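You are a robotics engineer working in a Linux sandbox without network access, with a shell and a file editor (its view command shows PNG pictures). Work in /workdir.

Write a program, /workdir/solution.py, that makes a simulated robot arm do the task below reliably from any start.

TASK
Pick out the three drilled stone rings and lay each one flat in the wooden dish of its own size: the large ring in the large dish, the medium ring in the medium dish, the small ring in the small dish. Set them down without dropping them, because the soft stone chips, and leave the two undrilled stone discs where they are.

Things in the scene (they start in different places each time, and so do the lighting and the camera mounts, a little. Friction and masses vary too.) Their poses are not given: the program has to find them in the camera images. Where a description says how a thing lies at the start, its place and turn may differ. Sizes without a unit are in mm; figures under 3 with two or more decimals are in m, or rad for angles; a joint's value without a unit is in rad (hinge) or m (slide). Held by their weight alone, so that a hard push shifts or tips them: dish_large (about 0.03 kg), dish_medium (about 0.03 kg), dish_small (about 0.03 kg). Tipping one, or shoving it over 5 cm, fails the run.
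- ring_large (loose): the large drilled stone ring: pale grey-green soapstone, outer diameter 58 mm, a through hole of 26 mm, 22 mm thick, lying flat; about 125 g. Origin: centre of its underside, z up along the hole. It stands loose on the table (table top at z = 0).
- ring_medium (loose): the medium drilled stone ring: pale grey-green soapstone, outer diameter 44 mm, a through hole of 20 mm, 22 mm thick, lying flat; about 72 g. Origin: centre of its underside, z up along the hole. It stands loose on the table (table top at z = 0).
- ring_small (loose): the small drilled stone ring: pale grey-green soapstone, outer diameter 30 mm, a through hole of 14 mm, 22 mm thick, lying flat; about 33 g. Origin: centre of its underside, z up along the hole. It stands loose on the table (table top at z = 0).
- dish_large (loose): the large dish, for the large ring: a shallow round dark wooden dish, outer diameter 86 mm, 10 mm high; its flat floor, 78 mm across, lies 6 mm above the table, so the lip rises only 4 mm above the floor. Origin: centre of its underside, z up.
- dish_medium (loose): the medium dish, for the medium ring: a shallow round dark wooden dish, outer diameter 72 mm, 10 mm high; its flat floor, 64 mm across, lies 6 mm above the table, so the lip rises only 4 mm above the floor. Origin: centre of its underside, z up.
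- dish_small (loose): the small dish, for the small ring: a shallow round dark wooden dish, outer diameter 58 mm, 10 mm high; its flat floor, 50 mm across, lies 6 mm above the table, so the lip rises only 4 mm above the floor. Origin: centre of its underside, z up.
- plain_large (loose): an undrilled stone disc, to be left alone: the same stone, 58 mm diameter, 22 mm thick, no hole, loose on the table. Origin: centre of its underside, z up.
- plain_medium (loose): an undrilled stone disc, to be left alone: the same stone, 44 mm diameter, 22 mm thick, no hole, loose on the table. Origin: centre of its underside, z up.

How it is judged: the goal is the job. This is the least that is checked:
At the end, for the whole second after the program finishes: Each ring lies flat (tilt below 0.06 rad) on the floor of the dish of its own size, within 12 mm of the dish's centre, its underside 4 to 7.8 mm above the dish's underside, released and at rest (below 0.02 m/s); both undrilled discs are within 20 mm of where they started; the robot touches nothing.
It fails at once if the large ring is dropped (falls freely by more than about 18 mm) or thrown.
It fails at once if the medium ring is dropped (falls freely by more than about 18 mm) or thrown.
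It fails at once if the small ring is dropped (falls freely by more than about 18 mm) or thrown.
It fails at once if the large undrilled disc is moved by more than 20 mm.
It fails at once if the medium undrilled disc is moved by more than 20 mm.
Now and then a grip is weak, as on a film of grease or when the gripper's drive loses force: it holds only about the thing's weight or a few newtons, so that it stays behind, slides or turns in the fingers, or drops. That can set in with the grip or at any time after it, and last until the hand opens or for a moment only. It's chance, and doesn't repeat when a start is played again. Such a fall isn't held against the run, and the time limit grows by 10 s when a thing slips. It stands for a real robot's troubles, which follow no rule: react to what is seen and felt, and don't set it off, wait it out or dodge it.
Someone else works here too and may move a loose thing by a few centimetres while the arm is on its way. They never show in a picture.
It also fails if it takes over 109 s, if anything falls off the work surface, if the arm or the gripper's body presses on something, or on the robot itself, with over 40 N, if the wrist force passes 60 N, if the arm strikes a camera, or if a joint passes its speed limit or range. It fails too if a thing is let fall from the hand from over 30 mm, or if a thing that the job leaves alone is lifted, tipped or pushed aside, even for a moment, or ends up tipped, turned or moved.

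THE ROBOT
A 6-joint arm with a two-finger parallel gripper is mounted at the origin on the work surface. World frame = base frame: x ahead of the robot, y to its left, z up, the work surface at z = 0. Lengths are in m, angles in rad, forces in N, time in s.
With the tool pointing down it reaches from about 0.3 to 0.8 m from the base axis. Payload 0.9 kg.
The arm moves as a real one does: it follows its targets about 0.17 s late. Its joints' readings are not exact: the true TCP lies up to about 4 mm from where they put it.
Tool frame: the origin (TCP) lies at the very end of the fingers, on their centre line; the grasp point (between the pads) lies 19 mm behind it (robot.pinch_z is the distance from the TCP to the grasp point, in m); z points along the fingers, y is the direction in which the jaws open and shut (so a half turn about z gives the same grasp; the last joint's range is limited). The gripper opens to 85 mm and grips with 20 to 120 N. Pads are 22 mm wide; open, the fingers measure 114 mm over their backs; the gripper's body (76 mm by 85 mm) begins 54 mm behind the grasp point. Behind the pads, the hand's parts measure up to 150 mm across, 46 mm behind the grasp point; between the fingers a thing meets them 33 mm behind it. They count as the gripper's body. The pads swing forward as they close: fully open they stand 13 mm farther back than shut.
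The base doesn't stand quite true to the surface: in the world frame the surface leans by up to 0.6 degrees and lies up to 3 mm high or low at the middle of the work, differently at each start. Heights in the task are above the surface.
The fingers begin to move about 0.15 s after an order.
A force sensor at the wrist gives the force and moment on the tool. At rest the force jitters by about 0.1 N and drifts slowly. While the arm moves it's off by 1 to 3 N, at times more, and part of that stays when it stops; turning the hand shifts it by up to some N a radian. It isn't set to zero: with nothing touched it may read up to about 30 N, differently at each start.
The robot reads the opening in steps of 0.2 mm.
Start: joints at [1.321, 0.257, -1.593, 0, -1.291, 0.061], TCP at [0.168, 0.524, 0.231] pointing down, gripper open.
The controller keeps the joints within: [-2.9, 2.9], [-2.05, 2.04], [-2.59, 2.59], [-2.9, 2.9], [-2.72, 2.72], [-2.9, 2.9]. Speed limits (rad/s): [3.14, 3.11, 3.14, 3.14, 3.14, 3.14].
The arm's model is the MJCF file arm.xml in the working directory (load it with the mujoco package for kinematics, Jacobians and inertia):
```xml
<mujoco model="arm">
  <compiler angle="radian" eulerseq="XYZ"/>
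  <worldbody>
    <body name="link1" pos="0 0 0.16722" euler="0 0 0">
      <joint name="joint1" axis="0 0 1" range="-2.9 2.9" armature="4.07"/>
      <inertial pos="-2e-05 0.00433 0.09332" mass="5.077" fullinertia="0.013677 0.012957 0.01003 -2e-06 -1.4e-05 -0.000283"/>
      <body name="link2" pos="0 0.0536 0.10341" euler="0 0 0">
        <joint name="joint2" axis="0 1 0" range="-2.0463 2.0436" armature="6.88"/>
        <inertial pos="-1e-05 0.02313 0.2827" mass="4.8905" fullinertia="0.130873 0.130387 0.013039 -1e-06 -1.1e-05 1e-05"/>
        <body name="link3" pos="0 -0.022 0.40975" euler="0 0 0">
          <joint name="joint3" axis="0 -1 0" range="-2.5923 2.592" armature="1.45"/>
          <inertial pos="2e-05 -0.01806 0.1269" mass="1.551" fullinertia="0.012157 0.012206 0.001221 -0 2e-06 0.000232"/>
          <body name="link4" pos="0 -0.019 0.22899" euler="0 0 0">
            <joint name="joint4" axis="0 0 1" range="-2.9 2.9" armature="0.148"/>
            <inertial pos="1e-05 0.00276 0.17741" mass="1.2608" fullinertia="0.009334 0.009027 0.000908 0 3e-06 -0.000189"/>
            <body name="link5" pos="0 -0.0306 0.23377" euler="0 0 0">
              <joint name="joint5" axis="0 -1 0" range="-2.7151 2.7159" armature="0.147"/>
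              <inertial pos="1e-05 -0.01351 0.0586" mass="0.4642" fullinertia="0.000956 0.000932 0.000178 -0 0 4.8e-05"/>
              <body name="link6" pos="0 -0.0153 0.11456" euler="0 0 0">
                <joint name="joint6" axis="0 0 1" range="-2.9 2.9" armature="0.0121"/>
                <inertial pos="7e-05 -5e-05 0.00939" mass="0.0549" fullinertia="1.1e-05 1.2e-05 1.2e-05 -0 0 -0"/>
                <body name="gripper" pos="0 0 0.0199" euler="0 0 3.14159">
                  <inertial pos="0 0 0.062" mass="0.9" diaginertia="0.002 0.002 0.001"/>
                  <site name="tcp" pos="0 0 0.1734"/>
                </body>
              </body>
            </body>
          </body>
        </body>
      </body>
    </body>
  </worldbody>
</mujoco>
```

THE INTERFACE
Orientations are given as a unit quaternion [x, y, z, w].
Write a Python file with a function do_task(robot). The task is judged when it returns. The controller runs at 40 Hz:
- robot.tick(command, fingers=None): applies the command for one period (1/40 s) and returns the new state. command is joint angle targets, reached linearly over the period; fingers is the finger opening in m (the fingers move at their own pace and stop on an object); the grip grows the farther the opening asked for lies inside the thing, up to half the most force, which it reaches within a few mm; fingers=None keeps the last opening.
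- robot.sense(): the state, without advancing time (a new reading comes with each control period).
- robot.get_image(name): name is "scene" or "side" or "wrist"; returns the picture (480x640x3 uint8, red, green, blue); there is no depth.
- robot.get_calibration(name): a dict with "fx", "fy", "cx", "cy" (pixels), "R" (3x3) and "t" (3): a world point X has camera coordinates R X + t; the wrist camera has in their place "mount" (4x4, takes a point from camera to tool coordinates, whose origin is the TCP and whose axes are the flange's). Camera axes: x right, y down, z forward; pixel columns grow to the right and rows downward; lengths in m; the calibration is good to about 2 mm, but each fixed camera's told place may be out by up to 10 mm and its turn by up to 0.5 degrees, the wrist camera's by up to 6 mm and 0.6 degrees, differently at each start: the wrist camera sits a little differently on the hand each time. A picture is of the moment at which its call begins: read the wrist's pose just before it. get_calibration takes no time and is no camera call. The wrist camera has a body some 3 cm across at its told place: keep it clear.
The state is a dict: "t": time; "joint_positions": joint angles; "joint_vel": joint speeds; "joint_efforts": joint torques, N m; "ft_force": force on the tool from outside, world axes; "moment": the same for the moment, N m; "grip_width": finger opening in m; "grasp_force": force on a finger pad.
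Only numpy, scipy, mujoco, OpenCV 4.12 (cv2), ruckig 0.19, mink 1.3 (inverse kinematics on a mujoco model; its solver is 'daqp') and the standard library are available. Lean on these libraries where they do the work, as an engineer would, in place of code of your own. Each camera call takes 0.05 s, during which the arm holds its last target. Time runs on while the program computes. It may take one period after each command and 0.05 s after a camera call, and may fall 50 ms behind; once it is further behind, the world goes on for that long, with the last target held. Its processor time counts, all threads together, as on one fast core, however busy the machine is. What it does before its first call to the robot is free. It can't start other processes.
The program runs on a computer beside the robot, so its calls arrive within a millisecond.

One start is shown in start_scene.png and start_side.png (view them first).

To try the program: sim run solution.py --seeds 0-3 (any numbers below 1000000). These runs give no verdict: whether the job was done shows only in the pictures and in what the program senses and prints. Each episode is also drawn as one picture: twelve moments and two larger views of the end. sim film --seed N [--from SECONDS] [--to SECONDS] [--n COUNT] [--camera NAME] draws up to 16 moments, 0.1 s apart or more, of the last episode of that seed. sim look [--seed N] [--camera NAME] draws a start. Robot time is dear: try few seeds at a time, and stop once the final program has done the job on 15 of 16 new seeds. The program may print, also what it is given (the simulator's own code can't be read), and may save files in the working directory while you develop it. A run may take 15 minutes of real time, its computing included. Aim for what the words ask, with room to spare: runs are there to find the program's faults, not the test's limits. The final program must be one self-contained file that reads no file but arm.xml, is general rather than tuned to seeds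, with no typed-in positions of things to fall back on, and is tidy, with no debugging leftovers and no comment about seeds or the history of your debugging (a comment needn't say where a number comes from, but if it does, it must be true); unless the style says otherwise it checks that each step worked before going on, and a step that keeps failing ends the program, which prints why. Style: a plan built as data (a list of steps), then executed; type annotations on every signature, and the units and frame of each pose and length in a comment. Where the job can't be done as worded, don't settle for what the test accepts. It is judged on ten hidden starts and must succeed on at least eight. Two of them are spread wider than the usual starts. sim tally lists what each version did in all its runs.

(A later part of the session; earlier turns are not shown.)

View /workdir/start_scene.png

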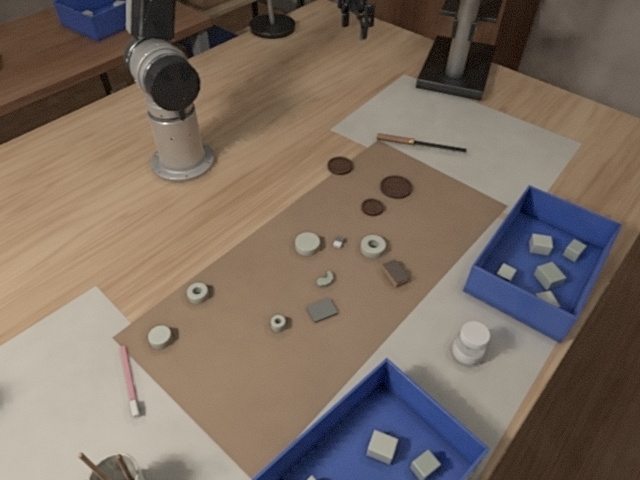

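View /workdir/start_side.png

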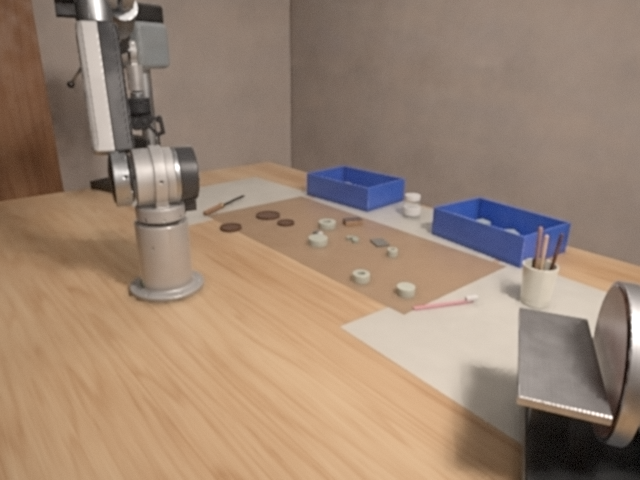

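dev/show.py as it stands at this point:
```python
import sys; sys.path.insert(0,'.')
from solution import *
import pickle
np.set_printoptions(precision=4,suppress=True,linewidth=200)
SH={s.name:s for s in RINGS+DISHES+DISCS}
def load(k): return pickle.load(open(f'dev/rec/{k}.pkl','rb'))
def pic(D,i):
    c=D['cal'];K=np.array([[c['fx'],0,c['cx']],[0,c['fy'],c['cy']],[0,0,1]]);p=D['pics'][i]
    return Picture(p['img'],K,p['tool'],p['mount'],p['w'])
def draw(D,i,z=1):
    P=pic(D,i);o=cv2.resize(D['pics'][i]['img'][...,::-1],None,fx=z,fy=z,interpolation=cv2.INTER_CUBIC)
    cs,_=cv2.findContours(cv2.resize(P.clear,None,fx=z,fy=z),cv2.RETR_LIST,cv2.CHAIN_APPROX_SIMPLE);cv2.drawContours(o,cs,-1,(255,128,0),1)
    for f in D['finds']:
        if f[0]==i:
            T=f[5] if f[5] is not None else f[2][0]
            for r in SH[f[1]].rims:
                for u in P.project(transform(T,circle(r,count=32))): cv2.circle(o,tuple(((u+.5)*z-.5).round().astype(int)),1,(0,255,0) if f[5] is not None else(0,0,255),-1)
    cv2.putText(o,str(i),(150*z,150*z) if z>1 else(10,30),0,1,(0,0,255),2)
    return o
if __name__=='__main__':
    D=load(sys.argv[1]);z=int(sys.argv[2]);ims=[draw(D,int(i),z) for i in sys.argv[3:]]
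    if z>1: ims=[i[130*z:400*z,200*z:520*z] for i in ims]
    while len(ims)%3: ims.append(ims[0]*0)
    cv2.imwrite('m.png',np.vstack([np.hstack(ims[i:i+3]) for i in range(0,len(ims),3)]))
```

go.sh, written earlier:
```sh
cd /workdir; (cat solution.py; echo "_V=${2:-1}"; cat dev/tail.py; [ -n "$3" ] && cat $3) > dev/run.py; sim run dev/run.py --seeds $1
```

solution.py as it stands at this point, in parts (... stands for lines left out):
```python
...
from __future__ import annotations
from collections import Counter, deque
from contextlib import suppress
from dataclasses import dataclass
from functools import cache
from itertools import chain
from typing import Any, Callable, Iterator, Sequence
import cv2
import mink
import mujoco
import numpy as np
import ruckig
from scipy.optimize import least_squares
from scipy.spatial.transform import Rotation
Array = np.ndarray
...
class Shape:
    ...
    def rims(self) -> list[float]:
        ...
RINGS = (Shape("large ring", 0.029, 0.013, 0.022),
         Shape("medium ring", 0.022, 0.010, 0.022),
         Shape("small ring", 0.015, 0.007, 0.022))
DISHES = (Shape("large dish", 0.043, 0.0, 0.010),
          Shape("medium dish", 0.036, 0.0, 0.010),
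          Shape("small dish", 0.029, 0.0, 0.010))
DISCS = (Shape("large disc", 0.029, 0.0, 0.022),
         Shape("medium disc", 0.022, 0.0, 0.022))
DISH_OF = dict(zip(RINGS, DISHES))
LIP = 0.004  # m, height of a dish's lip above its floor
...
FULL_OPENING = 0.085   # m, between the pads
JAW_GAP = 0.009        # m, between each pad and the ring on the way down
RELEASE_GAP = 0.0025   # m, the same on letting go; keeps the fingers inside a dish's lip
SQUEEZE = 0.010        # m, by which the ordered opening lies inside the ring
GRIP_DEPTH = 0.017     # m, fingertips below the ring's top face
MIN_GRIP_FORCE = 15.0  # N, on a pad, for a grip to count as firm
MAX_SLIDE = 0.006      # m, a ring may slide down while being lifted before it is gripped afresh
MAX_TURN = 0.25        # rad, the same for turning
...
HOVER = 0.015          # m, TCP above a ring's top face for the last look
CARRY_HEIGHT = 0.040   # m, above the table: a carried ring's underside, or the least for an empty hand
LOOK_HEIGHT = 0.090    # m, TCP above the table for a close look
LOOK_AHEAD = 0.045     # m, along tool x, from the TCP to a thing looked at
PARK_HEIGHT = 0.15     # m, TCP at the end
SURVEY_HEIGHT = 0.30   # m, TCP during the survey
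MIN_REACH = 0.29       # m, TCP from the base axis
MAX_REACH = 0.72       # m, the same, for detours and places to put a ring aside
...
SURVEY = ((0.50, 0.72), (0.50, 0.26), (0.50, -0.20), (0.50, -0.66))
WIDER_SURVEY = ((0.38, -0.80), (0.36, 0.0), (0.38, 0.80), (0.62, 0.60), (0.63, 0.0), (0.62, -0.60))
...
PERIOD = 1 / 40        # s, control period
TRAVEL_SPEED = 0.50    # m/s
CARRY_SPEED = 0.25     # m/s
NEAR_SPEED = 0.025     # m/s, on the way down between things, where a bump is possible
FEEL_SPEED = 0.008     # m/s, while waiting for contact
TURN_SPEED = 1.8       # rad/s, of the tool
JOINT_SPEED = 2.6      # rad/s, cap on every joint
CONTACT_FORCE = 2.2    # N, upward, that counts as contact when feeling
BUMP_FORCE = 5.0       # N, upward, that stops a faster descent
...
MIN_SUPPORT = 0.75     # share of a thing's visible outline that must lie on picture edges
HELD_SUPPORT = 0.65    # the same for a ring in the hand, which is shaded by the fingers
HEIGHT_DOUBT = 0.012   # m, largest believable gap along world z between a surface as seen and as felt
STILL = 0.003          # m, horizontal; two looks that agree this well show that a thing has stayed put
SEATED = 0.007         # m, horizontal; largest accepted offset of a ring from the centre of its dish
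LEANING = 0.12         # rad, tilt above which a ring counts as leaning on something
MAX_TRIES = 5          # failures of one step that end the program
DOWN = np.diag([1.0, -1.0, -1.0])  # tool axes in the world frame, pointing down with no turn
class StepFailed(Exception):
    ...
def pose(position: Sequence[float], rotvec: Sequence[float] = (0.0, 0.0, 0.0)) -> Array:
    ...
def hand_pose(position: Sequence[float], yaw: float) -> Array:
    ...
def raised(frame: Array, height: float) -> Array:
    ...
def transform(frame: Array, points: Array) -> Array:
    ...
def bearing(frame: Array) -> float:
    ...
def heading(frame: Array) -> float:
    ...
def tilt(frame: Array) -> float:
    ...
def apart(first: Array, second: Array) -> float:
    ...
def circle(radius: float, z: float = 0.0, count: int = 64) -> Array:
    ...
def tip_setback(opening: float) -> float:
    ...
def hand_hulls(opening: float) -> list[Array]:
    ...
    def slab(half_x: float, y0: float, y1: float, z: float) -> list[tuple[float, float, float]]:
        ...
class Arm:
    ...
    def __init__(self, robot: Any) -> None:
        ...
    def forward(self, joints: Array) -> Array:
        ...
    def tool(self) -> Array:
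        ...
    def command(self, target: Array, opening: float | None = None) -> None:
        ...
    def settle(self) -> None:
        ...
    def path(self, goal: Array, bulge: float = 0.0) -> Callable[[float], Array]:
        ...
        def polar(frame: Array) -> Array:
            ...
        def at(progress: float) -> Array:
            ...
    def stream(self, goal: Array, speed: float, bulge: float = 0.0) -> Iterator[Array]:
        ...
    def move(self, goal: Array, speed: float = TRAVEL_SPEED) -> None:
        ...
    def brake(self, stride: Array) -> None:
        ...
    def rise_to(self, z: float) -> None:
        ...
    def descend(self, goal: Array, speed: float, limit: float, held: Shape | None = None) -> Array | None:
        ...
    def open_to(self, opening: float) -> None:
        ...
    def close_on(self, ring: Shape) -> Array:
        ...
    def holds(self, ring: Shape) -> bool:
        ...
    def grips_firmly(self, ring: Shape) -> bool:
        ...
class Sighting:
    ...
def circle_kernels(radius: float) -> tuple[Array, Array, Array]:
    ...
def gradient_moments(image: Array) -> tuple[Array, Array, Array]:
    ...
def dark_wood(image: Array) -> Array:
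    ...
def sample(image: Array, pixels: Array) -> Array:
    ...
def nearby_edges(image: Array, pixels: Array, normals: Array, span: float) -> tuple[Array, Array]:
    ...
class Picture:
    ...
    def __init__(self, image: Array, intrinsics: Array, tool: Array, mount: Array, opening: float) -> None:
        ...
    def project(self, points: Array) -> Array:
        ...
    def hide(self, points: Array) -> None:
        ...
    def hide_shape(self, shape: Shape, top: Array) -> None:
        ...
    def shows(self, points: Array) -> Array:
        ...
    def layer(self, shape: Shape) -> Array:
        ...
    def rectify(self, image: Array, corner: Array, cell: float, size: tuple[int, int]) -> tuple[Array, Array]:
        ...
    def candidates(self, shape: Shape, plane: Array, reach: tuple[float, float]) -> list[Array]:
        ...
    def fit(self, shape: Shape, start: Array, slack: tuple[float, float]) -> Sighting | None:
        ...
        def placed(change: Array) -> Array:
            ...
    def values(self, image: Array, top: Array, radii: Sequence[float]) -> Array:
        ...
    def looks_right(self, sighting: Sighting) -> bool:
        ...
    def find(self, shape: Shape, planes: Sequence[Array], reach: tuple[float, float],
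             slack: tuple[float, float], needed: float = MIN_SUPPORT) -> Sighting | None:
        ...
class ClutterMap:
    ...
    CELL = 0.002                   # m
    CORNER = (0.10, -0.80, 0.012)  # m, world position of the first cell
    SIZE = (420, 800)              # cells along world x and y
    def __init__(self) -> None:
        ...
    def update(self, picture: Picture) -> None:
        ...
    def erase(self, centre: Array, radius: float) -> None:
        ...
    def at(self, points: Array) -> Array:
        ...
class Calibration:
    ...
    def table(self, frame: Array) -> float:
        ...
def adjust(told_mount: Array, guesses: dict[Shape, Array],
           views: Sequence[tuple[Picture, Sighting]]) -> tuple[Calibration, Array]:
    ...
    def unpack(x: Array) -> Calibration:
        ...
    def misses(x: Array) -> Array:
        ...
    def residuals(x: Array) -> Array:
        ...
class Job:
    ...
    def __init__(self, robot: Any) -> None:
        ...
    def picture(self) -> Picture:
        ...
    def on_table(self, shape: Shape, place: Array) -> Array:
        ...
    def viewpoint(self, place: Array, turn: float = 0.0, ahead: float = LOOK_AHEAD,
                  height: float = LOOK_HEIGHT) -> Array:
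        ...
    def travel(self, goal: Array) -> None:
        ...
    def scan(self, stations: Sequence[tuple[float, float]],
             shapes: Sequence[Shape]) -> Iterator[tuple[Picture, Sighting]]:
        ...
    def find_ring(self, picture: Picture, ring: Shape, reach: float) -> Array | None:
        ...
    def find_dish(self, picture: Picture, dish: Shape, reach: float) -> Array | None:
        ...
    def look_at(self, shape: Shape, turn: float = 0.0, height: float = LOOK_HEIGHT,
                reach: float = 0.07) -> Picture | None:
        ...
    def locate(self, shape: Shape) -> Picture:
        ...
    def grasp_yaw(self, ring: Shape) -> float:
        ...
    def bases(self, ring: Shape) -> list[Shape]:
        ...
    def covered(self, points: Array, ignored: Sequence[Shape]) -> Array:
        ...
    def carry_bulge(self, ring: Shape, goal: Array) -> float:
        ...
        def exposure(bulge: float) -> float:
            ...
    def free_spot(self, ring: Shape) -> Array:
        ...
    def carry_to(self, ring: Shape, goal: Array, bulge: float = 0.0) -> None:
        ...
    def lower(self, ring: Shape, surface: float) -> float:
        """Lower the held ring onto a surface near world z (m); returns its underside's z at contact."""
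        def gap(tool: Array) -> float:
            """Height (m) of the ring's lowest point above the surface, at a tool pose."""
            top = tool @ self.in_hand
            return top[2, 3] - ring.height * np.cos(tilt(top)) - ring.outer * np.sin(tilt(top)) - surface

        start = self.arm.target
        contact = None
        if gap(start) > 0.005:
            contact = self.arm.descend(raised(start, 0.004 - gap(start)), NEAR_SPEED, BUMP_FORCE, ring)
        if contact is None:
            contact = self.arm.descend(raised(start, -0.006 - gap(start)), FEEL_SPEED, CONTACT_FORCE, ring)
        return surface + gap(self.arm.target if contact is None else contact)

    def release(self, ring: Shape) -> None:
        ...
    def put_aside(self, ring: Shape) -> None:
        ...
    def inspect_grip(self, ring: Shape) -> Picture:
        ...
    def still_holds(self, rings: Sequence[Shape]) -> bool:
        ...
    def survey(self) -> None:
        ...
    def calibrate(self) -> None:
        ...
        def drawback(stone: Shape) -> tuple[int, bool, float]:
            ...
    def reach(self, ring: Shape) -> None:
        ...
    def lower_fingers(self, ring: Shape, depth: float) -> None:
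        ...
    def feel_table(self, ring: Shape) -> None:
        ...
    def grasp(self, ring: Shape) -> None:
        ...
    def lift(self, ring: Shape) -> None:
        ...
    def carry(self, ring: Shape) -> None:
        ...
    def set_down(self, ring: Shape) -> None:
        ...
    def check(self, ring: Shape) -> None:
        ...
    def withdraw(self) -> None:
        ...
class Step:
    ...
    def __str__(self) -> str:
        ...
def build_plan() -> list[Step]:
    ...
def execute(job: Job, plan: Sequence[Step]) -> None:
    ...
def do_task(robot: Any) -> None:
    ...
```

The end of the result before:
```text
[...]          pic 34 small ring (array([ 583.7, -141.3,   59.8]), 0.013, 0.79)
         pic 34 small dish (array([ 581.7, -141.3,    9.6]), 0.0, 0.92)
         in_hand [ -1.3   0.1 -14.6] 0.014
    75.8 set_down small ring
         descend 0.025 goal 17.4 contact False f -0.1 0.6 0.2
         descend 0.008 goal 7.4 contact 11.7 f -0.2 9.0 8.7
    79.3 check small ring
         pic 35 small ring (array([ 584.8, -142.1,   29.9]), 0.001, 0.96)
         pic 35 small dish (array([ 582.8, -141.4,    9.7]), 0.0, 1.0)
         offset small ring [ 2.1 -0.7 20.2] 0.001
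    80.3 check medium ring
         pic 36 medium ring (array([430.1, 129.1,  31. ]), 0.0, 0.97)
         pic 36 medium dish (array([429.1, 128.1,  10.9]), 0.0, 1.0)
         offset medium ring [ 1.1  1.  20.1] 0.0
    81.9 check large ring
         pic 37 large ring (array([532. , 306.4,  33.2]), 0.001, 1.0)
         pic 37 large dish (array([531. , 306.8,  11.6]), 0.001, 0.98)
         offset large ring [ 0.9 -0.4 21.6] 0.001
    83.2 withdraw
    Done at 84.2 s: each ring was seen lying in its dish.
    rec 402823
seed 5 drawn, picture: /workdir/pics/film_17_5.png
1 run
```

```bash
cd /workdir; sed -i 's/if gap(start) > 0.005:/if gap(start) > 0.007:/; s/raised(start, 0.004 - gap(start))/raised(start, 0.006 - gap(start))/' solution.py; awk 'length>120{print FILENAME":"FNR}' solution.py; python -m pyflakes solution.py 2>&1 | head; sim run solution.py --seeds 100-103
```

```text
seed 100: ran (64.97 s, 1.27 s of it while the program computed)
  peaks (forces smoothed over 0.04 s; joint_speed as a share of its limit): {'wrist_N': 17.5, 'joint_speed': 0.57}
  printed:
    Done at 63.7 s: each ring was seen lying in its dish.
seed 101: ran (64.64 s, 1.29 s of it while the program computed)
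  peaks (forces smoothed over 0.04 s; joint_speed as a share of its limit): {'wrist_N': 20.69, 'joint_speed': 0.65}
  printed:
    Done at 63.3 s: each ring was seen lying in its dish.
seed 102: ran (62.88 s, 1.38 s of it while the program computed)
  peaks (forces smoothed over 0.04 s; joint_speed as a share of its limit): {'wrist_N': 20.06, 'joint_speed': 0.68}; upsets: ['ring_large was moved 26 mm at 13.0 s']
  printed:
    Done at 61.6 s: each ring was seen lying in its dish.
seed 103: ran (103.63 s, 1.26 s of it while the program computed)
  peaks (forces smoothed over 0.04 s; joint_speed as a share of its limit): {'wrist_N': 16.36, 'joint_speed': 0.61}; upsets: ['ring_large was moved 18 mm at 7.7 s']
  printed:
    50.5 s, check large ring: the large dish cannot be found
    Done at 102.3 s: each ring was seen lying in its dish.
seed 100 drawn, picture: /workdir/pics/film_21_100.png
seed 101 drawn, picture: /workdir/pics/film_21_101.png
seed 102 drawn, picture: /workdir/pics/film_21_102.png
seed 103 drawn, picture: /workdir/pics/film_21_103.png
4 run
```

View /workdir/pics/film_21_103.png

```bash
cd /workdir; sim film --seed 103 --from 28 --to 36 --n 9 --camera wrist
```

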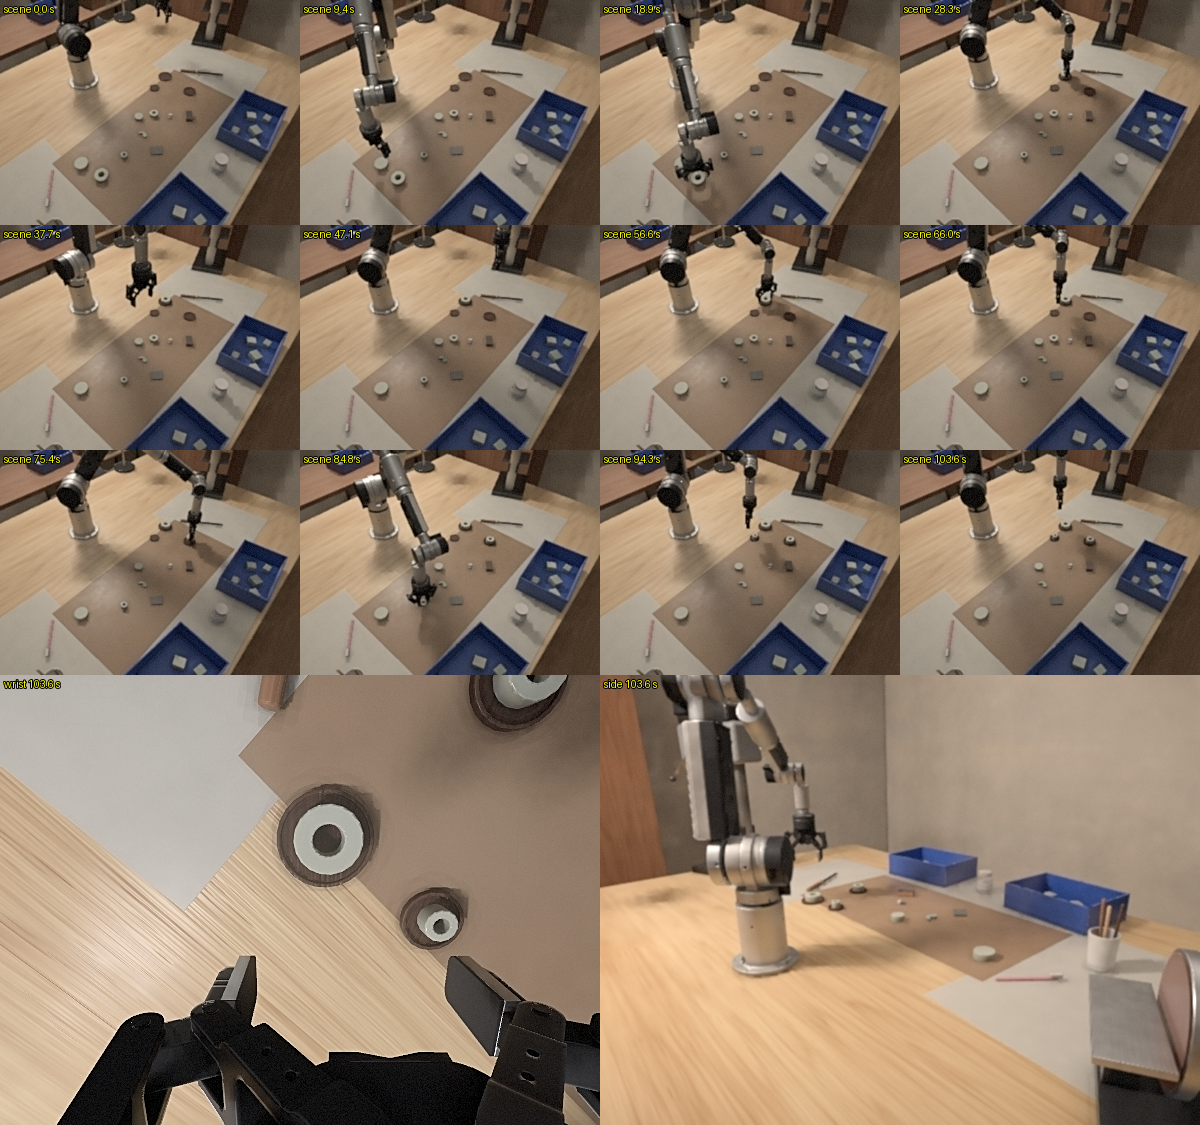

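```text
picture: /workdir/pics/part_0_103.png
```

```bash
cd /workdir; cat > dev/inj3.py <<'E'
_la=Job.look_at
def look_at(self,*a,**k):
    r=_la(self,*a,**k)
    if self.arm.state['t']>32.5: raise RuntimeError('enough')
    return r
Job.look_at=look_at
E
bash dev/go.sh 103 1 dev/inj3.py | tail -22 | cut -c1-160; k=$(ls -t dev/rec | head -1 | cut -d. -f1); echo $k; python - $k <<'E'
import sys; sys.path.insert(0,'dev')
from show import *
D=load(sys.argv[1]);ims=[];n=len(D['pics'])
for i in(0,n-3,n-1):
    P=pic(D,i);hue=cv2.transform(np.log(P.image+4),np.array([[1.,-2,1]]))
    ims.append(np.vstack([draw(D,i),P.wood[...,None].repeat(3,2)*2.5,np.clip(hue*1000+80,0,255)[...,None].repeat(3,2)]))
cv2.imwrite('m.png',np.hstack(ims).astype(np.uint8))
E
```

View /workdir/m.png

```text
         pic 13 medium ring (array([495.5,  58.1,  21.9]), 0.001, 0.98)
         pic 14 medium ring (array([494.7,  58.2,  21.5]), 0.01, 0.99)
    33.2 grasp medium ring
         descend 0.025 goal 2.4 contact False f -0.3 0.6 -0.3
         plane [ 0.0004  0.0005 -0.0003] w 0.041567 gf 60.63509725034237
    35.8 lift medium ring
         pic 15 medium ring (array([494.2,  57.6,  66.8]), 0.004, 0.95)
         in_hand [ -0.1   0.3 -19. ] 0.004
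    36.6 carry medium ring
         pic 16 medium ring (array([480. , 296.9,  62.9]), 0.017, 0.81)
         pic 16 medium dish (array([535.6, 331.4,  10.8]), 0.0, 1.0)
         pic 17 medium ring (array([534.5, 331.9,  62.4]), 0.015, 0.85)
         pic 17 medium dish (array([534.5, 330.2,  10.6]), 0.0, 1.0)
         in_hand [ -0.3   0.3 -18.6] 0.015
    39.5 set_down medium ring
         descend 0.025 goal 16.5 contact False f -0.6 0.6 -0.0
         descend 0.008 goal 4.5 contact 10.1 f -0.3 7.3 7.2
    43.1 check medium ring
         pic 18 medium ring (array([536.7, 331.6,  30.2]), 0.001, 1.0)
    rec 385683
seed 103 drawn, picture: /workdir/pics/film_22_103.png
1 run
385683
```

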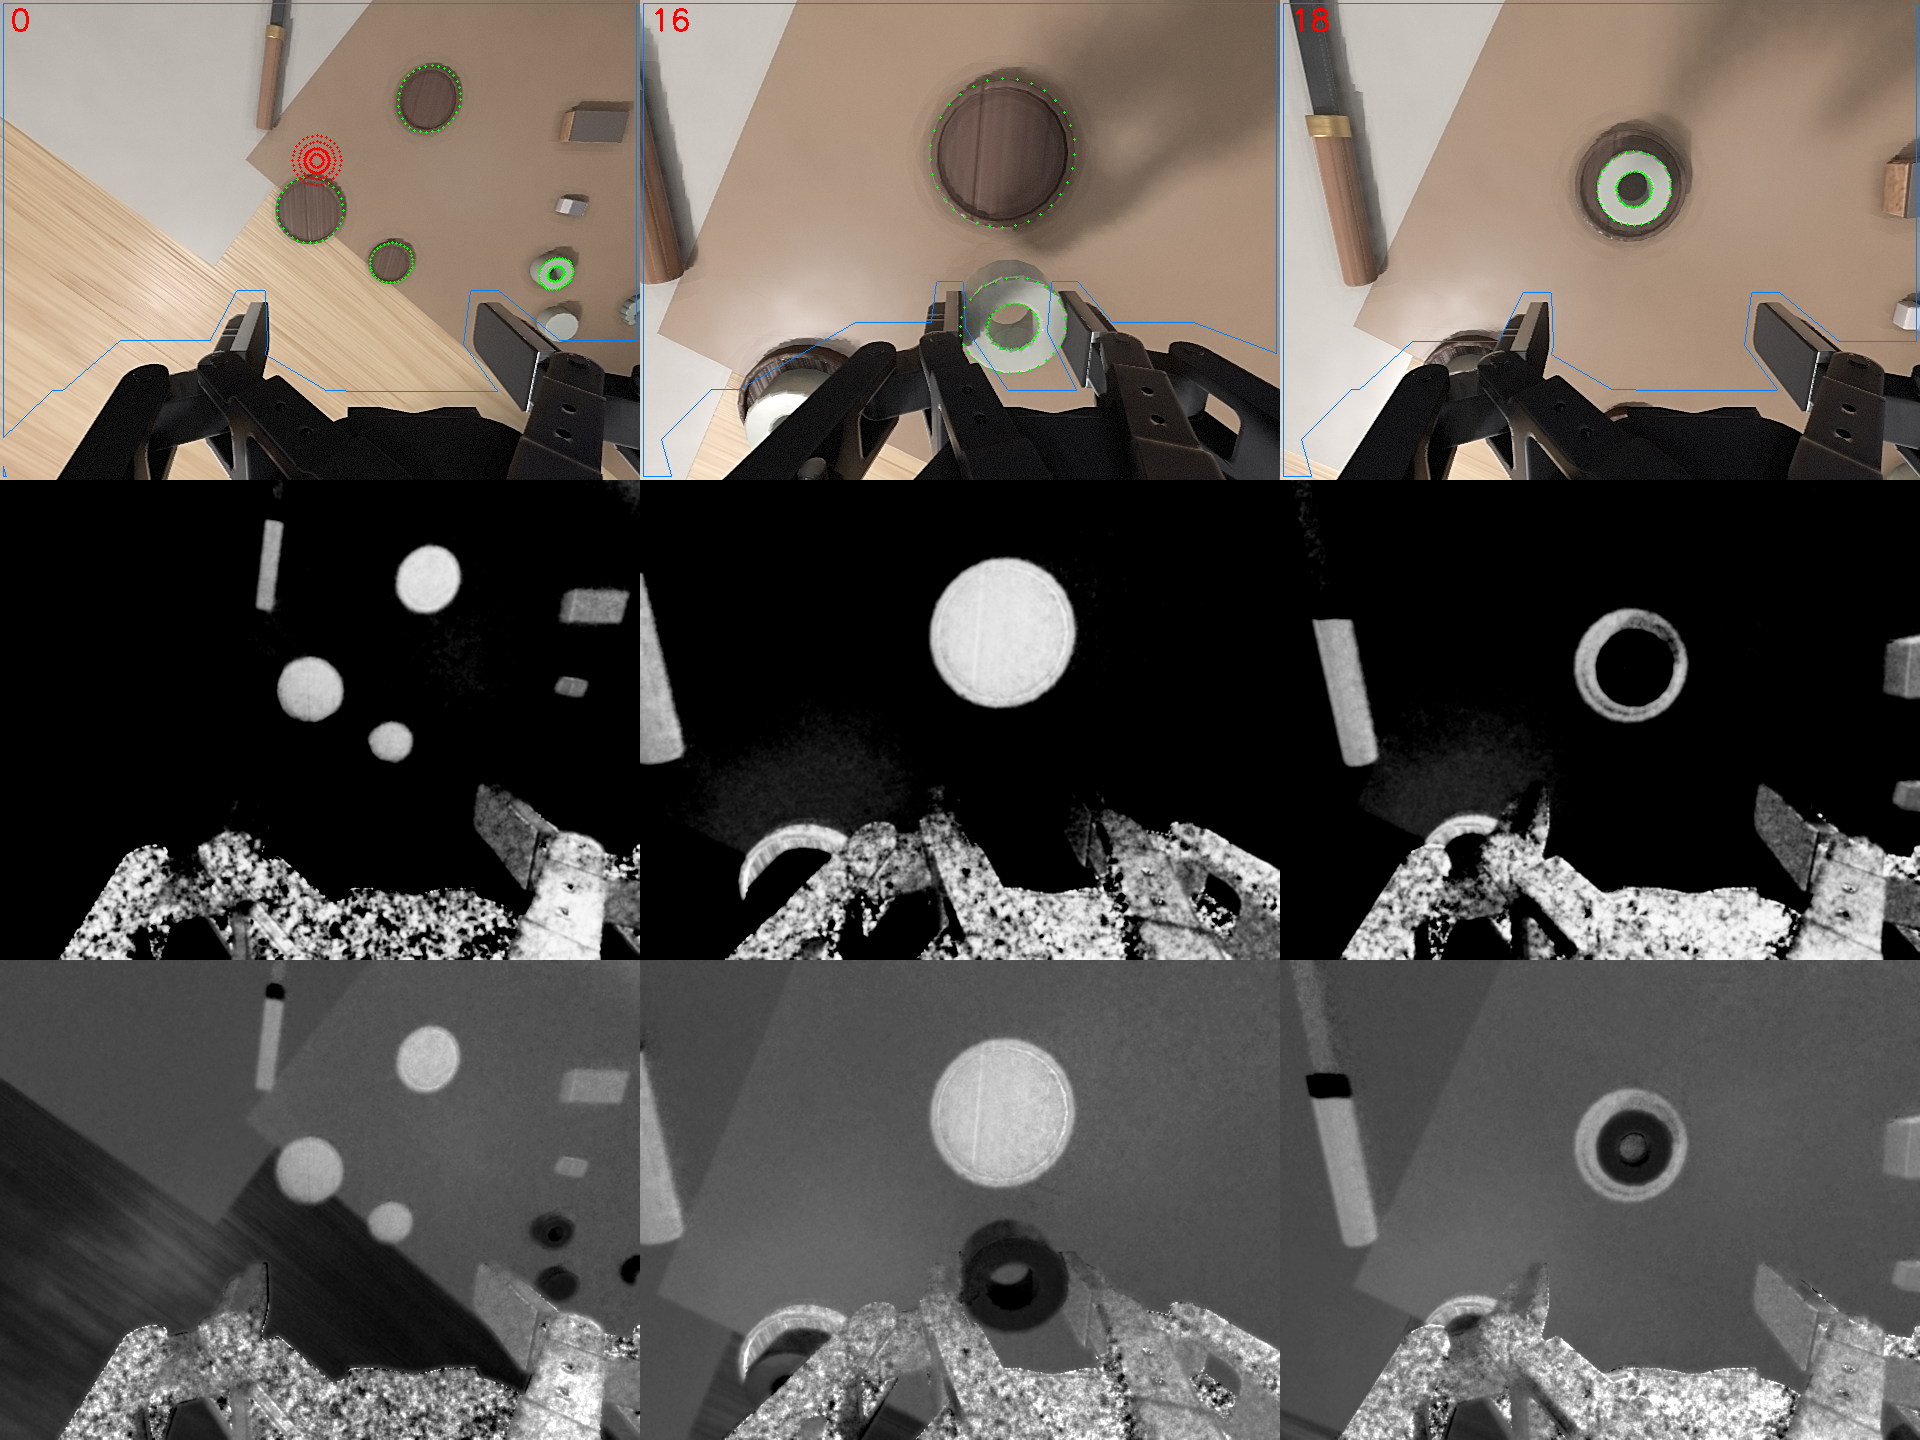

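```bash
cd /workdir; python - <<'E'
import sys; sys.path.insert(0,'dev')
from show import *
D=load(385683);ims=[]
for f in D['finds']:
  if 'dish' in f[1] and f[5] is not None:
    P=pic(D,f[0]);sh=SH[f[1]]
    a,b=(P.values(P.wood,raised(f[5],-.005),[sh.outer+x]) for x in(-.005,.006))
    print(f[0],f[1],f[5][:3,3],round(f[6],2),np.median(a),np.median(b))
for i in(10,11,12):
    P=pic(D,i);hue=cv2.transform(np.log(P.image+4),np.array([[1.,-2,1]]))
    ims.append(np.vstack([cv2.resize(x[:300,170:520],None,fx=1.7,fy=1.7) for x in [draw(D,i),P.wood[...,None].repeat(3,2)*2.5,np.clip(hue*1000+80,0,255)[...,None].repeat(3,2)]]))
cv2.imwrite('m.png',np.hstack(ims).astype(np.uint8))
E
```

View /workdir/m.png

```text
0 large dish [ 0.3455  0.3426 -0.0044] 0.95 72.37874 0.0
0 medium dish [0.5366 0.3266 0.0101] 1.0 88.321106 0.0
0 small dish [ 0.364   0.2119 -0.0066] 0.77 69.62219 0.0
1 large dish [ 0.3368  0.3499 -0.0077] 0.97 77.06914 0.0
1 medium dish [0.533  0.3286 0.0036] 0.95 83.77835 0.0
1 small dish [ 0.3576  0.2192 -0.0039] 1.0 69.63128 3.9899044
10 large dish [0.3456 0.3493 0.0101] 0.98 85.54243 0.0
11 large dish [0.3446 0.3479 0.0104] 0.97 54.26183 0.0
12 large dish [0.3458 0.3491 0.0101] 0.8 34.61966 0.0
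16 medium dish [0.5356 0.3314 0.0108] 1.0 83.91273 0.0
17 medium dish [0.5345 0.3302 0.0106] 1.0 73.91269 0.0
```

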